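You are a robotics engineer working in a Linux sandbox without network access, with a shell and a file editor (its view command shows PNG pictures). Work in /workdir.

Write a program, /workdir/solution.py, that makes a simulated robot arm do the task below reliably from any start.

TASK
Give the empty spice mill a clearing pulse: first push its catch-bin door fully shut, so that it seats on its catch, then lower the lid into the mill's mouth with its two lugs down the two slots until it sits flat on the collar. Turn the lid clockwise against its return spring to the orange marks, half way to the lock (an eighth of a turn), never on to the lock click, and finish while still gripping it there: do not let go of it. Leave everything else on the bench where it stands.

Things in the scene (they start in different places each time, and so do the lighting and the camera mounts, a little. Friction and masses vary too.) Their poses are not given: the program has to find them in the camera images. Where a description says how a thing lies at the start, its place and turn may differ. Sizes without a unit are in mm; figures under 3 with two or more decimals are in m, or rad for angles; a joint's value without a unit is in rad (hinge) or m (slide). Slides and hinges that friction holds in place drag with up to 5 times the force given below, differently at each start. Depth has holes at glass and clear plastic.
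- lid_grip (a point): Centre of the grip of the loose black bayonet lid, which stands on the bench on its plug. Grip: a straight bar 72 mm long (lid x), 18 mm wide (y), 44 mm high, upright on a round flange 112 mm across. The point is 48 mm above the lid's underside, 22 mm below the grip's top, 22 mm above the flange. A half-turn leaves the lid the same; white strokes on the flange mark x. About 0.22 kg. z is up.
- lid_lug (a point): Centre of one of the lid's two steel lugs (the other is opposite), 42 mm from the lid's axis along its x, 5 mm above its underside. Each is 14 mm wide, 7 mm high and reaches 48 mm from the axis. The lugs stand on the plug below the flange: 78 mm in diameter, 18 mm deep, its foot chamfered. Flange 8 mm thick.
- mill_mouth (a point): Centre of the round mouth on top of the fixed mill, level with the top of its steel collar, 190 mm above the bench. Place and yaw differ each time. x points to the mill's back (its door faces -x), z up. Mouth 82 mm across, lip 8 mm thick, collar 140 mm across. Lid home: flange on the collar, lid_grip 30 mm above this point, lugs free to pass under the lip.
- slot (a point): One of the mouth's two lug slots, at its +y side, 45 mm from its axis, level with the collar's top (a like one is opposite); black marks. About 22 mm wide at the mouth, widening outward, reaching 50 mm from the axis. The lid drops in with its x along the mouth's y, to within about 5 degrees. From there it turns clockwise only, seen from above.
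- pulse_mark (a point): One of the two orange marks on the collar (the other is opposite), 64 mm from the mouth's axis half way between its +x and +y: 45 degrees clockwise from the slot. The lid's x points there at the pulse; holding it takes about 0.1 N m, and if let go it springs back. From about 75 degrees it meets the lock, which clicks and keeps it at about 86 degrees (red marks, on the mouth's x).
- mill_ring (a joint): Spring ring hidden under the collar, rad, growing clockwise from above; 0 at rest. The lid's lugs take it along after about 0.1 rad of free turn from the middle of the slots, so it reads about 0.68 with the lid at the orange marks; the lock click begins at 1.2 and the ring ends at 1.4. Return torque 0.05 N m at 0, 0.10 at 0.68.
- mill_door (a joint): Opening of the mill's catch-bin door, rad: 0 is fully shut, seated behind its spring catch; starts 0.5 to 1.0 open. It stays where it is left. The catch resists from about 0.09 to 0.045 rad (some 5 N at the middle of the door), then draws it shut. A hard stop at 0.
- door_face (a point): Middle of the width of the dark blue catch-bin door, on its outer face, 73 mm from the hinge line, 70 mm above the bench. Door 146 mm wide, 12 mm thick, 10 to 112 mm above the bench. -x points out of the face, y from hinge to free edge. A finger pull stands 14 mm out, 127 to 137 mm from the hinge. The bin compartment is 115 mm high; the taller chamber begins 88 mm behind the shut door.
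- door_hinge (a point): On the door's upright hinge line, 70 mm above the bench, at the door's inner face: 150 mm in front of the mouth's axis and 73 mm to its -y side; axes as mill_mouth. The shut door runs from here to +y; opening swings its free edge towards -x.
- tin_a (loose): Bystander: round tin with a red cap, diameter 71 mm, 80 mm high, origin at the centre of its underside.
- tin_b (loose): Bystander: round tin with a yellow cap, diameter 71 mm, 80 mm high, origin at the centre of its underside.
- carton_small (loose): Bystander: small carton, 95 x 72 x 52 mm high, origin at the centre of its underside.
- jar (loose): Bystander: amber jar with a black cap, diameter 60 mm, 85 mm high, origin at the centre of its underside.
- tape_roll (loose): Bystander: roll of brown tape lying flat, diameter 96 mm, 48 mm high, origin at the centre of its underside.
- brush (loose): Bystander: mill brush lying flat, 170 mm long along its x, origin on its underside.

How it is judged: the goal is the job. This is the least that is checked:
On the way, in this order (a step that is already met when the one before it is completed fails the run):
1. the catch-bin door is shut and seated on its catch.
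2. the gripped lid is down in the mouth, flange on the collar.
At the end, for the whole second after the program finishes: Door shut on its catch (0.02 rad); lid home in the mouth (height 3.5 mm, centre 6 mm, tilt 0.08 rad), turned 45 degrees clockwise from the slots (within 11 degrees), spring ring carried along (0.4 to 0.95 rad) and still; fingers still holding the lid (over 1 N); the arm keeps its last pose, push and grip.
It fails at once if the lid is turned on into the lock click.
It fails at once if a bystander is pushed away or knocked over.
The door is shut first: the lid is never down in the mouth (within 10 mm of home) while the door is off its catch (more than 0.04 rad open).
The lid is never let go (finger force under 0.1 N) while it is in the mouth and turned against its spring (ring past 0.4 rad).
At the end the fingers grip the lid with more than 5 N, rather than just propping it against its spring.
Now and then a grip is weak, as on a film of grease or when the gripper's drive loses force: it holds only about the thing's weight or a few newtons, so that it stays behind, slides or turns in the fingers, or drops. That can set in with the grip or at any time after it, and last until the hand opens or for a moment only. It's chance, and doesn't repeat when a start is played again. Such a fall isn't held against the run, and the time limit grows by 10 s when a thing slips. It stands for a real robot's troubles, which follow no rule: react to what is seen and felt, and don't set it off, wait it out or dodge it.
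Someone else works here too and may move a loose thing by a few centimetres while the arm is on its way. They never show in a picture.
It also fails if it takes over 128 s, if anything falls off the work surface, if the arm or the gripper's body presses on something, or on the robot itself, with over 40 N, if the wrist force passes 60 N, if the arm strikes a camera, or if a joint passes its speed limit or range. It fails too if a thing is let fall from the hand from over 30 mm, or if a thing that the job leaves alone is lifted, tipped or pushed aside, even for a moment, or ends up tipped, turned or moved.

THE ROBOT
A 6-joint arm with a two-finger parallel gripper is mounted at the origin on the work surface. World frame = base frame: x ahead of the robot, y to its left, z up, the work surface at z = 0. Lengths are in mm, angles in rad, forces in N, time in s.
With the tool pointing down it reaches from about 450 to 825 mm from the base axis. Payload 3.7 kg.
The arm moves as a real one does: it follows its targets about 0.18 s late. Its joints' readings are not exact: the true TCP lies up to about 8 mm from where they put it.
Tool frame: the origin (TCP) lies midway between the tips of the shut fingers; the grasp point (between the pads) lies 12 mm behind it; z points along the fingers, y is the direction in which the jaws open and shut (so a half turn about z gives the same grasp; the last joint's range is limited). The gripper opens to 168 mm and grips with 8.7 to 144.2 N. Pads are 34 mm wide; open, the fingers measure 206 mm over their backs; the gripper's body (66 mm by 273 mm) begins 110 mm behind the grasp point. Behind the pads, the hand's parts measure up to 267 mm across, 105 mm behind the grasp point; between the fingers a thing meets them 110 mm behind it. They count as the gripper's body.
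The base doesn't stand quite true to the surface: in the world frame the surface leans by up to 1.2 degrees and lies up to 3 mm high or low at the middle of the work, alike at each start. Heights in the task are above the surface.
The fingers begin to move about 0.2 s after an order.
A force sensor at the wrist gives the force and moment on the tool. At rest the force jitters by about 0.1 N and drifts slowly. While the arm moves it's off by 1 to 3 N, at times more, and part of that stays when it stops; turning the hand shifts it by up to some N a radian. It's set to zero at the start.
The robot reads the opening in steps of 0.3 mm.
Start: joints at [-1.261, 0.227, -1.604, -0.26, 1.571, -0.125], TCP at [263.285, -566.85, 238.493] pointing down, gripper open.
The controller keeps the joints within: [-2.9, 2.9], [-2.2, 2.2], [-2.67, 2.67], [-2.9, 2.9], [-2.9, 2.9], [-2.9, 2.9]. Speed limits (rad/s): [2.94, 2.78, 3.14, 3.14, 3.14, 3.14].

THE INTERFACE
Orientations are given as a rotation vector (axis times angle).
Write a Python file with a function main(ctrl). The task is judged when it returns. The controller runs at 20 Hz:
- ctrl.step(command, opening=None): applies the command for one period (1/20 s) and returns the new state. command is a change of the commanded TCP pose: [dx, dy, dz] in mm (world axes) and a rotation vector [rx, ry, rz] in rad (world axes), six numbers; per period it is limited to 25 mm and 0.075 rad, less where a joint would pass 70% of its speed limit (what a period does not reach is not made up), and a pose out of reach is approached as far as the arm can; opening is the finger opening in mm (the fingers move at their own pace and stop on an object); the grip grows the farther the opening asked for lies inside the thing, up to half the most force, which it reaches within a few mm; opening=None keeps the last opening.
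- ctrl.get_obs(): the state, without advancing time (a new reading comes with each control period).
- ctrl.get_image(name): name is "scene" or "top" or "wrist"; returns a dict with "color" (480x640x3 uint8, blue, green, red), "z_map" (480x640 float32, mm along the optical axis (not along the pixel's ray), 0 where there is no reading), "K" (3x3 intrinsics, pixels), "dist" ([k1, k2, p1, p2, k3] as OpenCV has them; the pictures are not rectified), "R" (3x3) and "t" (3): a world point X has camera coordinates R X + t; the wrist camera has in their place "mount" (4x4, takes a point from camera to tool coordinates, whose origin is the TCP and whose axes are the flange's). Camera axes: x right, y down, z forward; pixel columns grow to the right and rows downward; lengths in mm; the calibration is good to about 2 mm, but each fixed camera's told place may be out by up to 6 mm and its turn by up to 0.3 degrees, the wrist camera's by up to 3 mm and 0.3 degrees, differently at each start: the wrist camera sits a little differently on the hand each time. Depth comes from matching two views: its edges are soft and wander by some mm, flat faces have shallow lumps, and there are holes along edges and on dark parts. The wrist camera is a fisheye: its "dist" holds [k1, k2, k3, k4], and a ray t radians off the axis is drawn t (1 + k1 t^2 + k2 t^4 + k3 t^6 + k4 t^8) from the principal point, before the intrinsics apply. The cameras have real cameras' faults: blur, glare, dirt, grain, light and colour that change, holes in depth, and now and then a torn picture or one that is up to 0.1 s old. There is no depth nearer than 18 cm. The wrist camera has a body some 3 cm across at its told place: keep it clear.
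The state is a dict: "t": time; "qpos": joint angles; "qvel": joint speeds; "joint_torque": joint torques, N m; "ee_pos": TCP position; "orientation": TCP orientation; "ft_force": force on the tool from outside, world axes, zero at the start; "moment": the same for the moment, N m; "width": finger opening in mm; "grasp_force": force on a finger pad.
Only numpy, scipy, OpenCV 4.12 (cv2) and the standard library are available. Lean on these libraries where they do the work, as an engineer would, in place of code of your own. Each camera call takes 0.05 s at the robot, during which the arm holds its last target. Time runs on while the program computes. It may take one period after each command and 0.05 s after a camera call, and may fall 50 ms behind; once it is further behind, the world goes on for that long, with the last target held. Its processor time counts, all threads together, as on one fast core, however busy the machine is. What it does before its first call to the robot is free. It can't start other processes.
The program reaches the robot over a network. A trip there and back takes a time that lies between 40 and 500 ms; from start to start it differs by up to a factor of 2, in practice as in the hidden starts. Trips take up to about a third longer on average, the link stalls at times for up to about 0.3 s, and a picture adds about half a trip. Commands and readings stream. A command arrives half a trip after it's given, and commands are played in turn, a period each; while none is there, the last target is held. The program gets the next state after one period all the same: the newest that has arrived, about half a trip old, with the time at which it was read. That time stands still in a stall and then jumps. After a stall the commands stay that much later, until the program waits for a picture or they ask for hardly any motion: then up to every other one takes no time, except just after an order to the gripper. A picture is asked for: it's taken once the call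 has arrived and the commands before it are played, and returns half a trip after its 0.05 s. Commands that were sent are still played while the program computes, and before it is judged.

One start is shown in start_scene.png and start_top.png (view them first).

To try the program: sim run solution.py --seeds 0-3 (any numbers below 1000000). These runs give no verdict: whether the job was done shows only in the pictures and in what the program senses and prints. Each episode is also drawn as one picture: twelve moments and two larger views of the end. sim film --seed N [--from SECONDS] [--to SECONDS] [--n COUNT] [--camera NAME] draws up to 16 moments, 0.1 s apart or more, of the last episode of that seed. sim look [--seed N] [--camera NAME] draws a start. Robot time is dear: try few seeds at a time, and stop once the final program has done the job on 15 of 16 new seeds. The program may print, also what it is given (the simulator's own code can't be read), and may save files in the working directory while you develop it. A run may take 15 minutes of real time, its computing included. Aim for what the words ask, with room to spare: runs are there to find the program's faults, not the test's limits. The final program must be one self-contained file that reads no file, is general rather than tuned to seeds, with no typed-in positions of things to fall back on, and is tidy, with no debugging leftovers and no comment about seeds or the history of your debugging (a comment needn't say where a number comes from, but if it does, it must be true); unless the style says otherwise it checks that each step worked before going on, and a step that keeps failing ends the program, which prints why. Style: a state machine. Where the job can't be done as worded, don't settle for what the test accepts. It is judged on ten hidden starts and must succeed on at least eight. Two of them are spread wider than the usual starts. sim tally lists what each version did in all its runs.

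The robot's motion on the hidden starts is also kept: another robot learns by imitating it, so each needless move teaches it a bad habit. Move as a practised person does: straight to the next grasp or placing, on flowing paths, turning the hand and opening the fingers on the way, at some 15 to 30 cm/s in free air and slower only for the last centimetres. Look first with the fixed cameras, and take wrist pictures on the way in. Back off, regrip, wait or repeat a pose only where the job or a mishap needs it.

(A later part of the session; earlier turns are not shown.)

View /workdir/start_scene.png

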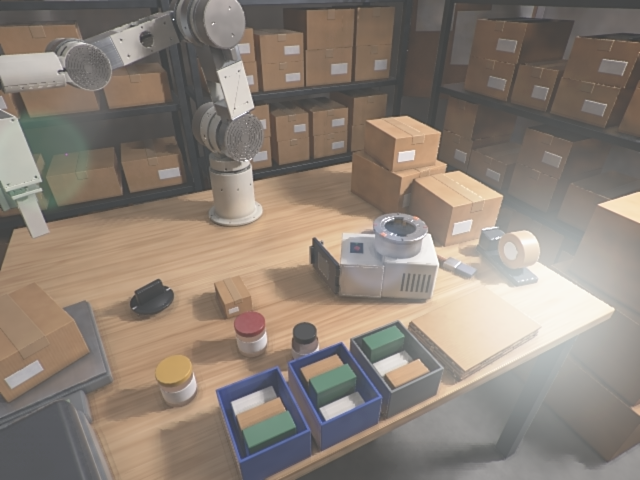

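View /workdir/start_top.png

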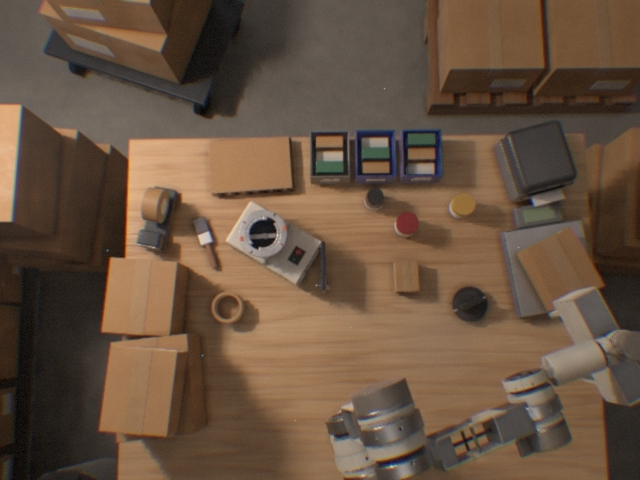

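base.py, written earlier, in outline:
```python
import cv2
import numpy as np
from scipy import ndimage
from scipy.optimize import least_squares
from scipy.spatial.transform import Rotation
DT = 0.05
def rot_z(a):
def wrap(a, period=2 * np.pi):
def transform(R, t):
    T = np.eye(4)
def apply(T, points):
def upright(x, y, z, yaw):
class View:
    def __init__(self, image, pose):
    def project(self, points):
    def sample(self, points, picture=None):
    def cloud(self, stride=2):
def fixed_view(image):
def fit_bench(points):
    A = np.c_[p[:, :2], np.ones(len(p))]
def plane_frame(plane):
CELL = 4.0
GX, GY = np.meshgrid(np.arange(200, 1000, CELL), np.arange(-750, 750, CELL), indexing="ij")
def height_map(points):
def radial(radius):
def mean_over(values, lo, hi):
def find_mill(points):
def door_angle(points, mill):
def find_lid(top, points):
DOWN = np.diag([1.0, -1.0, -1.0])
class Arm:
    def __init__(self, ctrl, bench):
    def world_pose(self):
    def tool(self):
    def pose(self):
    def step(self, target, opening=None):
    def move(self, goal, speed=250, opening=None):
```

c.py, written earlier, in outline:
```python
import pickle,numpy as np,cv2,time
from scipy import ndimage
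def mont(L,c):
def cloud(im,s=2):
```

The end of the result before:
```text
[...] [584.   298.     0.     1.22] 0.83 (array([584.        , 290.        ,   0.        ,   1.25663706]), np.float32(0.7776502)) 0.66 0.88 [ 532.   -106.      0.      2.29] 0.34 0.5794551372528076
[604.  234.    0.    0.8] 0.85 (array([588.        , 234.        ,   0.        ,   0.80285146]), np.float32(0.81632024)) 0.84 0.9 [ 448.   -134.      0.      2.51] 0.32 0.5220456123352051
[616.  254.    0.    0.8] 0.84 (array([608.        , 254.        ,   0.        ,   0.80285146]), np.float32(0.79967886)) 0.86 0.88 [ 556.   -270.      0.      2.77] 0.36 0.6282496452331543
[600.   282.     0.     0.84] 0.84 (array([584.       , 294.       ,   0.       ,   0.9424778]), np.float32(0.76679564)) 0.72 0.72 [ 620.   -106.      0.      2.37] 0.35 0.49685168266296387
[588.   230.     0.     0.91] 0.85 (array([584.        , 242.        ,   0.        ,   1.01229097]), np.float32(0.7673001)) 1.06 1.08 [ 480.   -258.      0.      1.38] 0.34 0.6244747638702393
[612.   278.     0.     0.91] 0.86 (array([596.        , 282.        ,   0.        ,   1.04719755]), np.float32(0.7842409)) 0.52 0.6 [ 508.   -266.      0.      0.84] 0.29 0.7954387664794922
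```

```bash
cd /workdir; sim run ex.py --seeds 2-3; ls data pics
```

```text
seed 2: ran (30.62 s, 0.35 s of it while the program computed)
  peaks (forces smoothed over 0.04 s; joint_speed as a share of its limit): {'wrist_N': 57.77, 'joint_speed': 0.45}; upsets: ['lid was moved 19 mm at 16.7 s']
  printed:
    [584.         234.           0.           0.73303829] [616.         -82.           0.          -2.75038224] 0.92
seed 3: ran (35.28 s, 0.34 s of it while the program computed)
  peaks (forces smoothed over 0.04 s; joint_speed as a share of its limit): {'wrist_N': 41.63, 'joint_speed': 0.29}; upsets: ['lid was moved 25 mm at 6.2 s']
  printed:
    [560.         226.           0.           1.04719755] [ 680.        -154.           0.           2.3848732] 0.6
seed 2 drawn, picture: /workdir/pics/film_10_2.png
seed 3 drawn, picture: /workdir/pics/film_10_3.png
2 run
data:
e226.pkl
e234.pkl
s0.pkl
s1.pkl
s2.pkl
s3.pkl
s4.pkl
s5.pkl
s6.pkl
s7.pkl

pics:
film_10_2.png
film_10_3.png
```

```bash
cd /workdir; cat > t2.py <<'E'
from base import *
from c import mont
import pickle
np.set_printoptions(precision=2,suppress=True,linewidth=200)
for f in('e226','e234'):
    r=pickle.load(open(f'data/{f}.pkl','rb'))
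    cv2.imwrite(f+'.png',mont([s[1]['color'] for s in r['shots']],3))
    L=r['log'];M=rot_z(r['mill'][3])
    F=L[:,9:12]@M; k=np.linalg.norm(F,axis=1).argmax()
    for i in list(range(k-130,k-24,4))+list(range(k-24,k+16)):
        print(L[i,0].round(2),(L[i,1:4]-r['mill'][:3])@M,(L[i,5:8]-r['mill'][:3])@M,F[i],L[i,12:15])
    print(L[-1])
    k=np.argmax(L[200:,16]>1)+200
    print(L[k-22:k+14][:,[0,9,10,11,15,16]])
E
python3 t2.py
```

View /workdir/e226.png

View /workdir/e234.png

View /workdir/pics/film_10_2.png

```text
8.87 [-208.59   11.39   92.  ] [-210.72   11.31   92.14] [-0.68 -0.19 -0.73] [-0.2 -0.  -0. ]
9.1 [-207.39   11.39   92.  ] [-210.68   11.35   92.12] [-0.54 -0.39 -0.33] [-0.22 -0.02 -0.01]
9.28 [-206.19   11.39   92.  ] [-209.75   11.43   92.03] [-1.3   0.64 -0.28] [-0.17  0.24  0.02]
9.51 [-204.99   11.39   92.  ] [-208.31   11.4    92.  ] [-1.19  0.51 -0.46] [-0.18  0.25  0.02]
9.71 [-203.79   11.39   92.  ] [-207.09   11.34   92.06] [-1.44  0.65 -0.35] [-0.18  0.25  0.02]
9.91 [-202.59   11.39   92.  ] [-205.88   11.33   92.07] [-1.37  0.51 -0.15] [-0.19  0.27  0.02]
10.08 [-201.39   11.39   92.  ] [-204.8    11.36   92.06] [-1.14  0.71 -0.59] [-0.17  0.26  0.03]
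10.31 [-200.19   11.39   92.  ] [-203.45   11.38   92.05] [-1.69  0.54 -0.45] [-0.18  0.26  0.02]
10.45 [-198.99   11.39   92.  ] [-202.6    11.39   92.04] [-1.49  0.85 -0.62] [-0.17  0.27  0.03]
10.72 [-197.79   11.39   92.  ] [-200.95   11.41   92.03] [-1.22  0.42 -0.99] [-0.17  0.27  0.02]
10.92 [-196.59   11.39   92.  ] [-199.82   11.36   92.07] [-1.3   0.81 -0.4 ] [-0.17  0.27  0.02]
11.08 [-195.39   11.39   92.  ] [-198.95   11.31   92.11] [-1.02  0.57 -0.82] [-0.17  0.28  0.02]
11.28 [-194.19   11.39   92.  ] [-197.74   11.3    92.12] [-1.38  0.64 -0.87] [-0.17  0.28  0.02]
11.52 [-192.99   11.39   92.  ] [-196.38   11.31   92.12] [-1.19  0.8  -0.99] [-0.17  0.3   0.02]
11.71 [-191.79   11.39   92.  ] [-195.23   11.31   92.12] [-1.14  1.12 -0.58] [-0.17  0.3   0.02]
11.88 [-190.59   11.39   92.  ] [-194.17   11.31   92.12] [-1.17  0.71 -0.61] [-0.16  0.32  0.03]
12.12 [-189.39   11.39   92.  ] [-192.77   11.31   92.13] [-1.07  0.77 -0.6 ] [-0.15  0.31  0.03]
12.3 [-188.19   11.39   92.  ] [-191.66   11.3    92.13] [-1.31  0.89 -0.58] [-0.15  0.33  0.03]
12.51 [-186.99   11.39   92.  ] [-190.4    11.3    92.14] [-1.29  1.12 -0.66] [-0.15  0.33  0.02]
12.7 [-185.79   11.39   92.  ] [-189.28   11.29   92.13] [-3.21  1.6  -0.32] [-0.51  0.75  0.06]
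12.88 [-184.59   11.39   92.  ] [-188.86   11.15   91.98] [-7.41  4.93  3.26] [-0.98  2.13  0.19]
13.11 [-183.39   11.39   92.  ] [-187.52   11.25   91.89] [-6.28  4.69  1.6 ] [-0.73  1.91  0.17]
13.3 [-182.19   11.39   92.  ] [-186.33   11.3    91.85] [-5.01  4.16  0.13] [-0.53  1.59  0.14]
13.48 [-180.99   11.39   92.  ] [-185.15   11.3    91.86] [-3.36  2.59 -1.43] [-0.41  1.11  0.1 ]
13.63 [-179.79   11.39   92.  ] [-183.81   11.18   92.12] [-1.49  1.08 -1.85] [-0.26  0.5   0.04]
13.92 [-178.59   11.39   92.  ] [-181.66   11.04   92.44] [-0.2   0.21 -0.53] [-0.04  0.07  0.  ]
14.12 [-177.39   11.39   92.  ] [-180.52   11.14   92.32] [-0.2   0.53 -0.53] [-0.04  0.07  0.01]
14.22 [-176.79   11.39   92.  ] [-180.42   11.07   92.2 ] [-6.48  3.38  4.77] [-1.03  1.56 -0.06]
14.28 [-176.49   11.39   92.  ] [-180.4    11.02   92.14] [-8.21  4.87  5.94] [-1.28  2.05 -0.07]
14.32 [-176.19   11.39   92.  ] [-180.38   10.98   92.09] [-9.7   5.59  7.13] [-1.47  2.42 -0.08]
14.37 [-175.89   11.39   92.  ] [-180.37   10.92   92.03] [-11.32   6.52   8.42] [-1.73  2.87 -0.09]
14.42 [-175.89   11.39   92.  ] [-180.35   10.86   91.96] [-13.41   7.68   9.94] [-2.03  3.41 -0.1 ]
14.48 [-175.89   11.39   92.  ] [-180.33   10.8    91.9 ] [-15.32   8.81  11.25] [-2.29  3.87 -0.12]
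14.52 [-175.89   11.39   92.  ] [-180.32   10.75   91.84] [-16.76  10.05  12.35] [-2.54  4.32 -0.13]
14.58 [-175.89   11.39   92.  ] [-180.3    10.69   91.78] [-18.9   11.25  13.88] [-2.82  4.79 -0.15]
14.62 [-175.89   11.39   92.  ] [-180.29   10.64   91.73] [-20.37  12.07  15.04] [-3.04  5.18 -0.17]
14.62 [-175.89   11.39   92.  ] [-180.29   10.63   91.72] [-20.76  12.27  15.16] [-3.08  5.25 -0.17]
14.68 [-175.89   11.39   92.  ] [-180.27   10.57   91.66] [-22.64  13.54  16.47] [-3.35  5.71 -0.19]
14.75 [-175.89   11.39   92.  ] [-180.25   10.48   91.57] [-24.96  15.3   18.51] [-3.74  6.41 -0.21]
14.8 [-175.89   11.39   92.  ] [-180.24   10.42   91.51] [-27.02  16.17  19.94] [-4.    6.88 -0.23]
14.84 [-175.89   11.39   92.  ] [-180.23   10.38   91.47] [-28.38  16.98  20.7 ] [-4.18  7.16 -0.25]
14.89 [-176.24   11.39   92.  ] [-180.22   10.33   91.42] [-29.01  17.56  21.79] [-4.35  7.4  -0.26]
14.93 [-177.2    11.39   92.  ] [-180.22   10.3    91.4 ] [-29.62  17.66  22.19] [-4.41  7.52 -0.26]
14.93 [-178.63   11.39   92.  ] [-180.22   10.3    91.4 ] [-29.62  17.66  22.19] [-4.41  7.52 -0.26]
14.93 [-180.4    11.39   92.  ] [-180.22   10.3    91.4 ] [-29.62  17.66  22.19] [-4.41  7.52 -0.26]
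14.93 [-182.37   11.39   92.  ] [-180.22   10.3    91.4 ] [-29.62  17.66  22.19] [-4.41  7.52 -0.26]
15.13 [-184.41   11.39   92.  ] [-180.22   10.28   91.37] [-30.13  18.36  22.49] [-4.46  7.73 -0.26]
15.18 [-186.39   11.39   92.  ] [-180.21   10.28   91.38] [-30.19  18.32  22.52] [-4.46  7.73 -0.27]
15.23 [-188.16   11.39   92.  ] [-180.22   10.28   91.37] [-30.35  18.24  22.28] [-4.47  7.73 -0.26]
15.28 [-189.59   11.39   92.  ] [-180.22   10.28   91.37] [-30.27  18.16  22.39] [-4.46  7.74 -0.26]
15.33 [-190.54   11.39   92.  ] [-180.22   10.28   91.38] [-30.17  18.19  22.41] [-4.46  7.74 -0.27]
15.38 [-190.89   11.39   92.  ] [-180.22   10.28   91.38] [-30.25  18.22  22.58] [-4.46  7.73 -0.26]
15.46 [-190.89   11.39   92.  ] [-180.22   10.28   91.38] [-30.12  18.36  22.45] [-4.46  7.74 -0.27]
15.51 [-190.89   11.39   92.  ] [-180.25   10.27   91.39] [-26.58  18.69  20.39] [-3.58  7.46 -0.19]
15.58 [-190.89   11.39   92.  ] [-180.4    10.42   91.48] [-13.45   3.16   6.68] [-2.63  2.3  -0.2 ]
15.62 [-190.89   11.39   92.  ] [-180.5    10.65   91.65] [-3.37 -2.69 -1.72] [-1.21 -0.1  -0.12]
15.63 [-190.89   11.39   92.  ] [-180.5    10.72   91.68] [-2.57 -2.39 -1.08] [-0.94 -0.11 -0.09]
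15.68 [-190.89   11.39   92.  ] [-180.72   11.26   91.8 ] [ 0.82  0.01 -0.38] [0.06 0.02 0.  ]
15.73 [-190.89   11.39   92.  ] [-182.08   11.48   91.86] [ 0.19 -0.57 -0.43] [0.   0.04 0.  ]
15.78 [-190.89   11.39   92.  ] [-183.69   11.53   91.9 ] [ 0.04 -0.33 -0.69] [-0.04  0.06 -0.01]
16.42 [-190.89   11.39   93.38] [-190.81   11.45   91.99] [-0.76  0.17 -0.48] [-0.04  0.06  0.  ]
16.45 [-190.89   11.39   97.25] [-190.83   11.44   91.99] [-0.54  0.07 -0.32] [-0.04  0.06 -0.  ]
16.5 [-190.89   11.39  103.23] [-190.86   11.42   92.01] [-0.63  0.13 -0.33] [-0.05  0.06  0.  ]
16.55 [-190.89   11.39  110.94] [-190.88   11.39   92.05] [-0.58  0.06 -0.4 ] [-0.05  0.06  0.  ]
16.6 [-190.89   11.39  120.  ] [-190.89   11.36   92.09] [-0.53  0.41 -0.55] [-0.04  0.07  0.  ]
16.65 [-190.89   11.39  130.02] [-190.9    11.35   92.11] [-0.56  0.19 -0.34] [-0.04  0.06  0.  ]
16.71 [-190.89   11.39  140.61] [-190.9    11.34   92.12] [-0.67  0.17 -0.4 ] [-0.05  0.07  0.01]
[ 33.29 560.   226.   250.    -0.52 554.43 217.96 248.27  -0.52   0.45   0.78  -2.     0.07  -0.06   0.    18.42  69.5    0.24   0.12  -1.7   -0.26   1.58   0.76]
[[11.62 -1.41 -0.53 -0.89  0.31  0.36]
 [11.67 -1.33 -0.71 -0.85  0.31  0.36]
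 [11.71 -1.54 -0.43 -0.58  0.31  0.36]
 [11.76 -1.46 -0.76 -0.88  0.31  0.36]
 [11.78 -1.77 -0.91 -0.81  0.31  0.36]
 [11.83 -1.53 -0.89 -0.86  0.31  0.36]
 [11.88 -1.2  -0.66 -0.61  0.31  0.36]
 [11.96 -1.21 -0.4  -0.96  0.31  0.36]
 [12.02 -1.37 -0.68 -0.76  0.31  0.36]
 [12.07 -1.42 -0.88 -0.81  0.31  0.36]
 [12.12 -1.2  -0.54 -0.6   0.31  0.36]
 [12.18 -1.08 -0.59 -0.5   0.31  0.36]
 [12.22 -1.49 -0.62 -0.59  0.31  0.37]
 [12.25 -1.2  -0.77 -0.6   0.31  0.37]
 [12.3  -1.42 -0.69 -0.58  0.31  0.37]
 [12.35 -1.18 -0.65 -0.64  0.31  0.37]
 [12.38 -1.31 -0.67 -0.54  0.31  0.37]
 [12.43 -1.36 -0.76 -0.68  0.31  0.37]
 [12.51 -1.62 -0.56 -0.66  0.31  0.37]
 [12.56 -1.3  -0.58 -0.56  0.31  0.37]
 [12.62 -1.16 -0.56 -0.78  0.31  0.37]
 [12.67 -1.45 -0.59 -0.69  0.31  0.37]
 [12.7  -3.   -1.98 -0.32  0.31  1.36]
 [12.75 -5.37 -3.43  2.13  0.31  2.29]
 [12.8  -7.82 -4.17  3.73  0.31  3.27]
 [12.83 -8.19 -4.49  3.72  0.31  3.35]
 [12.88 -7.98 -3.95  3.26  0.31  3.28]
 [12.93 -7.75 -3.61  2.83  0.31  3.17]
 [12.98 -7.5  -3.59  2.57  0.31  3.04]
 [13.06 -7.47 -3.22  1.94  0.31  2.84]
 [13.11 -7.21 -3.09  1.6   0.31  2.68]
 [13.17 -6.97 -2.66  1.32  0.31  2.5 ]
 [13.22 -6.62 -2.67  0.97  0.31  2.34]
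 [13.26 -6.57 -2.61  0.25  0.31  2.21]
 [13.3  -6.11 -2.26  0.13  0.31  2.07]
 [13.35 -5.53 -2.12  0.    0.31  1.9 ]]
5.89 [-257.95  -66.21   97.25] [-257.07  -67.46  180.18] [-0.3  -0.6   1.52] [-0.05  0.06 -0.  ]
6.06 [-257.64  -63.77   92.  ] [-256.54  -68.09  151.44] [-0.61  0.18  1.5 ] [-0.04  0.05  0.  ]
6.29 [-255.86  -54.09   92.  ] [-258.02  -66.32  106.2 ] [ 0.1  -0.58 -1.55] [-0.05  0.04  0.  ]
6.51 [-253.22  -44.65   92.  ] [-258.64  -63.97   91.58] [-0.58 -0.21 -0.45] [-0.08  0.   -0.01]
6.69 [-249.74  -35.53   92.  ] [-256.17  -58.54   93.33] [-0.09 -0.28 -0.4 ] [-0.06  0.05  0.  ]
6.9 [-245.47  -26.8    92.  ] [-253.72  -48.75   93.04] [-0.22  0.13  0.1 ] [-0.05  0.06  0.  ]
7.1 [-240.44  -18.52   92.  ] [-250.82  -39.33   92.49] [-0.3   0.14  0.14] [-0.05  0.06 -0.01]
7.25 [-234.7   -10.77   92.  ] [-248.14  -32.76   92.38] [-0.68 -0.3   0.35] [-0.18 -0.05 -0.02]
7.48 [-228.3    -3.59   92.  ] [-242.87  -22.66   92.2 ] [-0.39 -0.66 -0.2 ] [-0.24 -0.05 -0.02]
7.7 [-221.3     2.95   92.  ] [-237.12  -13.84   92.09] [-0.18 -0.73 -0.48] [-0.24 -0.02 -0.01]
7.91 [-213.77    8.8    92.  ] [-231.1    -5.74   91.84] [-1.1  -0.68  0.02] [-0.24 -0.   -0.01]
8.1 [-209.82   11.45   92.  ] [-224.38    0.55   91.85] [-0.29 -0.97  0.93] [-0.26  0.01 -0.01]
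8.3 [-209.82   11.45   92.  ] [-216.83    6.5    92.01] [-0.29 -0.21 -0.08] [-0.26  0.01 -0.01]
8.5 [-209.82   11.45   92.  ] [-210.84   11.01   91.81] [ 0.08 -0.7  -0.17] [-0.14  0.03  0.  ]
8.68 [-208.62   11.45   92.  ] [-210.21   11.36   91.89] [-0.71 -0.   -0.43] [-0.12  0.22  0.01]
8.9 [-207.42   11.45   92.  ] [-209.94   11.18   92.15] [-0.63 -0.15 -0.67] [-0.14  0.22  0.01]
9.1 [-206.22   11.45   92.  ] [-208.84   11.19   92.31] [-0.65  0.22  0.17] [-0.11  0.24  0.02]
9.3 [-205.02   11.45   92.  ] [-207.69   11.33   92.15] [-0.87 -0.   -0.09] [-0.1   0.24  0.01]
9.49 [-203.82   11.45   92.  ] [-206.58   11.38   92.1 ] [-1.02  0.25 -0.05] [-0.1   0.25  0.01]
9.62 [-202.62   11.45   92.  ] [-205.82   11.37   92.11] [-1.09  0.41 -0.02] [-0.1   0.25  0.01]
9.86 [-201.42   11.45   92.  ] [-204.46   11.37   92.11] [-0.76  0.39 -0.06] [-0.1   0.25  0.02]
10.11 [-200.22   11.45   92.  ] [-203.42   11.38   91.89] [-6.18  2.84  3.18] [-0.46  1.78  0.16]
10.3 [-199.02   11.45   92.  ] [-202.36   11.49   91.78] [-5.27  2.63  2.06] [-0.33  1.62  0.14]
10.43 [-197.82   11.45   92.  ] [-201.6    11.55   91.71] [-4.65  2.76  1.38] [-0.23  1.49  0.14]
10.69 [-196.62   11.45   92.  ] [-199.93   11.45   91.8 ] [-2.34  1.64 -1.05] [-0.23  0.93  0.08]
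10.88 [-195.42   11.45   92.  ] [-198.36   11.08   92.26] [-1.77  0.59 -0.73] [-0.15  0.44  0.03]
11.1 [-194.22   11.45   92.  ] [-196.84   11.06   92.44] [-0.2  -0.07 -0.01] [-0.05  0.05 -0.01]
11.2 [-193.62   11.45   92.  ] [-196.29   11.12   92.37] [ 0.04 -0.04  0.28] [-0.05  0.05 -0.  ]
11.23 [-193.32   11.45   92.  ] [-196.12   11.15   92.33] [-0.23  0.01 -0.  ] [-0.06  0.05  0.  ]
11.28 [-193.02   11.45   92.  ] [-195.86   11.19   92.29] [-0.12  0.24  0.41] [-0.06  0.06 -0.  ]
11.35 [-192.72   11.45   92.  ] [-195.5    11.23   92.23] [-0.27 -0.14  0.15] [-0.05  0.05 -0.01]
11.4 [-192.42   11.45   92.  ] [-195.22   11.25   92.21] [-0.2  -0.17  0.23] [-0.05  0.05 -0.  ]
11.45 [-192.12   11.45   92.  ] [-194.94   11.27   92.19] [-0.43 -0.11  0.14] [-0.06  0.05 -0.  ]
11.48 [-191.82   11.45   92.  ] [-194.75   11.27   92.18] [-0.26 -0.11  0.16] [-0.05  0.04 -0.01]
11.48 [-191.52   11.45   92.  ] [-194.75   11.27   92.18] [-0.26 -0.11  0.16] [-0.05  0.04 -0.01]
11.53 [-191.22   11.45   92.  ] [-194.47   11.29   92.16] [-0.47 -0.1   0.05] [-0.09  0.1   0.  ]
11.64 [-190.92   11.45   92.  ] [-194.18   11.22   91.99] [-12.49   4.24   9.52] [-1.25  3.28  0.28]
11.7 [-190.92   11.45   92.  ] [-194.11   11.16   91.89] [-16.98   6.05  13.05] [-1.54  4.53  0.39]
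11.75 [-190.92   11.45   92.  ] [-194.05   11.1    91.8 ] [-20.69   7.61  16.33] [-1.83  5.62  0.48]
11.76 [-190.92   11.45   92.  ] [-194.04   11.09   91.78] [-21.27   8.02  16.9 ] [-1.88  5.81  0.5 ]
11.81 [-190.92   11.45   92.  ] [-193.99   11.03   91.68] [-24.55   8.8   19.67] [-2.17  6.63  0.57]
11.87 [-190.92   11.45   92.  ] [-193.93   10.96   91.57] [-28.21  10.47  22.86] [-2.48  7.68  0.65]
11.92 [-190.92   11.45   92.  ] [-193.89   10.9    91.46] [-31.61  11.95  25.75] [-2.76  8.54  0.72]
12.0 [-190.92   11.45   92.  ] [-193.81   10.8    91.3 ] [-36.75  13.7   30.17] [-3.21  9.97  0.83]
12.05 [-190.92   11.45   92.  ] [-193.78   10.74   91.2 ] [-39.18  14.42  32.1 ] [-3.44 10.6   0.88]
12.1 [-190.92   11.45   92.  ] [-193.76   10.69   91.12] [-40.62  14.93  33.21] [-3.6  10.97  0.91]
12.12 [-190.92   11.45   92.  ] [-193.75   10.68   91.09] [-41.12  15.06  33.51] [-3.64 11.09  0.91]
12.18 [-191.27   11.45   92.  ] [-193.74   10.65   91.05] [-41.82  15.65  34.41] [-3.68 11.33  0.93]
12.22 [-192.22   11.45   92.  ] [-193.73   10.65   91.05] [-42.65  15.93  35.32] [-3.72 11.54  0.95]
12.27 [-193.66   11.45   92.  ] [-193.73   10.65   91.05] [-42.79  15.96  35.31] [-3.74 11.6   0.95]
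12.35 [-195.42   11.45   92.  ] [-193.73   10.65   91.05] [-42.82  15.9   35.05] [-3.74 11.61  0.95]
12.41 [-197.4    11.45   92.  ] [-193.73   10.65   91.05] [-42.97  16.27  34.94] [-3.74 11.61  0.95]
12.46 [-199.44   11.45   92.  ] [-193.73   10.65   91.05] [-42.74  15.9   34.97] [-3.74 11.61  0.95]
12.5 [-201.41   11.45   92.  ] [-193.73   10.65   91.05] [-43.02  15.99  34.91] [-3.74 11.61  0.96]
12.55 [-203.18   11.45   92.  ] [-193.73   10.65   91.05] [-42.98  15.95  35.  ] [-3.73 11.59  0.95]
12.6 [-204.61   11.45   92.  ] [-193.75   10.66   91.08] [-41.01  15.01  32.28] [-3.64 11.05  0.91]
12.65 [-205.57   11.45   92.  ] [-193.96   10.71   91.18] [-26.62   9.1   22.64] [-2.47  7.07  0.59]
12.69 [-205.92   11.45   92.  ] [-194.22   10.82   91.38] [-10.94   0.68   6.8 ] [-1.66  2.42  0.19]
12.74 [-205.92   11.45   92.  ] [-194.48   11.18   91.73] [ 0.33 -0.51  0.32] [-0.12  0.02  0.  ]
12.79 [-205.92   11.45   92.  ] [-195.26   11.58   92.02] [0.82 0.32 0.37] [ 0.02 -0.    0.01]
12.84 [-205.92   11.45   92.  ] [-196.95   11.55   92.15] [0.39 0.42 0.37] [-0.05  0.04 -0.  ]
12.89 [-205.92   11.45   92.  ] [-198.79   11.44   92.31] [ 0.07  0.67 -0.17] [-0.05  0.07  0.  ]
12.95 [-205.92   11.45   92.  ] [-200.81   11.24   92.55] [-0.27 -0.48  0.08] [-0.07  0.08 -0.  ]
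13.0 [-205.92   11.45   92.  ] [-202.33   11.08   92.74] [-0.36 -0.14 -0.05] [-0.08  0.08 -0.  ]
13.04 [-205.92   11.45   92.  ] [-203.4    11.     92.81] [-0.22  0.07 -0.08] [-0.08  0.09  0.01]
13.09 [-205.92   11.45   92.  ] [-204.32   10.95   92.83] [-0.18 -0.03 -0.01] [-0.08  0.09  0.  ]
13.58 [-205.92   11.45   93.38] [-205.92   11.45   91.98] [-0.29  0.06 -0.01] [-0.05  0.05 -0.  ]
[ 28.76 584.   234.   250.    -0.84 579.58 230.79 247.3   -0.84   1.56   1.59  -2.86   0.12  -0.14  -0.01  17.81  71.7    0.24   0.2   -1.61  -0.24   1.58   1.08]
[[ 10.48  -5.23  -0.95   0.71   0.31   1.88]
 [ 10.57  -4.5   -0.71  -0.3    0.31   1.64]
 [ 10.63  -4.11  -0.72  -1.43   0.31   1.46]
 [ 10.69  -2.84  -0.35  -1.05   0.31   1.26]
 [ 10.74  -2.54  -0.43  -1.36   0.31   1.07]
 [ 10.8   -2.09  -0.63  -0.72   0.31   0.86]
 [ 10.85  -1.69  -0.81  -0.72   0.31   0.68]
 [ 10.88  -1.71  -0.74  -0.73   0.31   0.57]
 [ 10.93  -1.08  -0.56  -0.59   0.31   0.41]
 [ 10.97  -0.8   -0.3   -0.4    0.31   0.31]
 [ 11.02  -0.51  -0.55  -0.2    0.31   0.16]
 [ 11.1   -0.1   -0.18  -0.01   0.31   0.  ]
 [ 11.15   0.04  -0.14  -0.26   0.31   0.  ]
 [ 11.2    0.06  -0.     0.28   0.31   0.  ]
 [ 11.23  -0.18  -0.14  -0.     0.31   0.  ]
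 [ 11.28  -0.25   0.1    0.41   0.31   0.  ]
 [ 11.35  -0.11  -0.29   0.15   0.31   0.  ]
 [ 11.4   -0.03  -0.26   0.23   0.31   0.  ]
 [ 11.45  -0.24  -0.37   0.14   0.31   0.  ]
 [ 11.48  -0.12  -0.25   0.16   0.31   0.  ]
 [ 11.48  -0.12  -0.25   0.16   0.31   0.  ]
 [ 11.53  -0.29  -0.39   0.05   0.31   0.15]
 [ 11.64 -12.11  -5.21   9.52   0.31   6.  ]
 [ 11.7  -16.67  -6.86  13.05   0.31   8.11]
 [ 11.75 -20.46  -8.19  16.33   0.61   9.97]
 [ 11.76 -21.17  -8.27  16.9    0.61  10.3 ]
 [ 11.81 -24.13  -9.89  19.67   0.61  11.82]
 [ 11.87 -27.97 -11.09  22.86   0.61  13.68]
 [ 11.92 -31.49 -12.27  25.75   0.61  15.25]
 [ 12.   -36.48 -14.41  30.17   0.61  17.83]
 [ 12.05 -38.77 -15.51  32.1    0.61  18.99]
 [ 12.1  -40.18 -16.09  33.21   0.61  19.72]
 [ 12.12 -40.63 -16.32  33.51   0.61  19.94]
 [ 12.18 -41.55 -16.35  34.41   0.61  20.33]
 [ 12.22 -42.35 -16.7   35.32   0.61  20.68]
 [ 12.27 -42.48 -16.77  35.31   0.61  20.75]]
```

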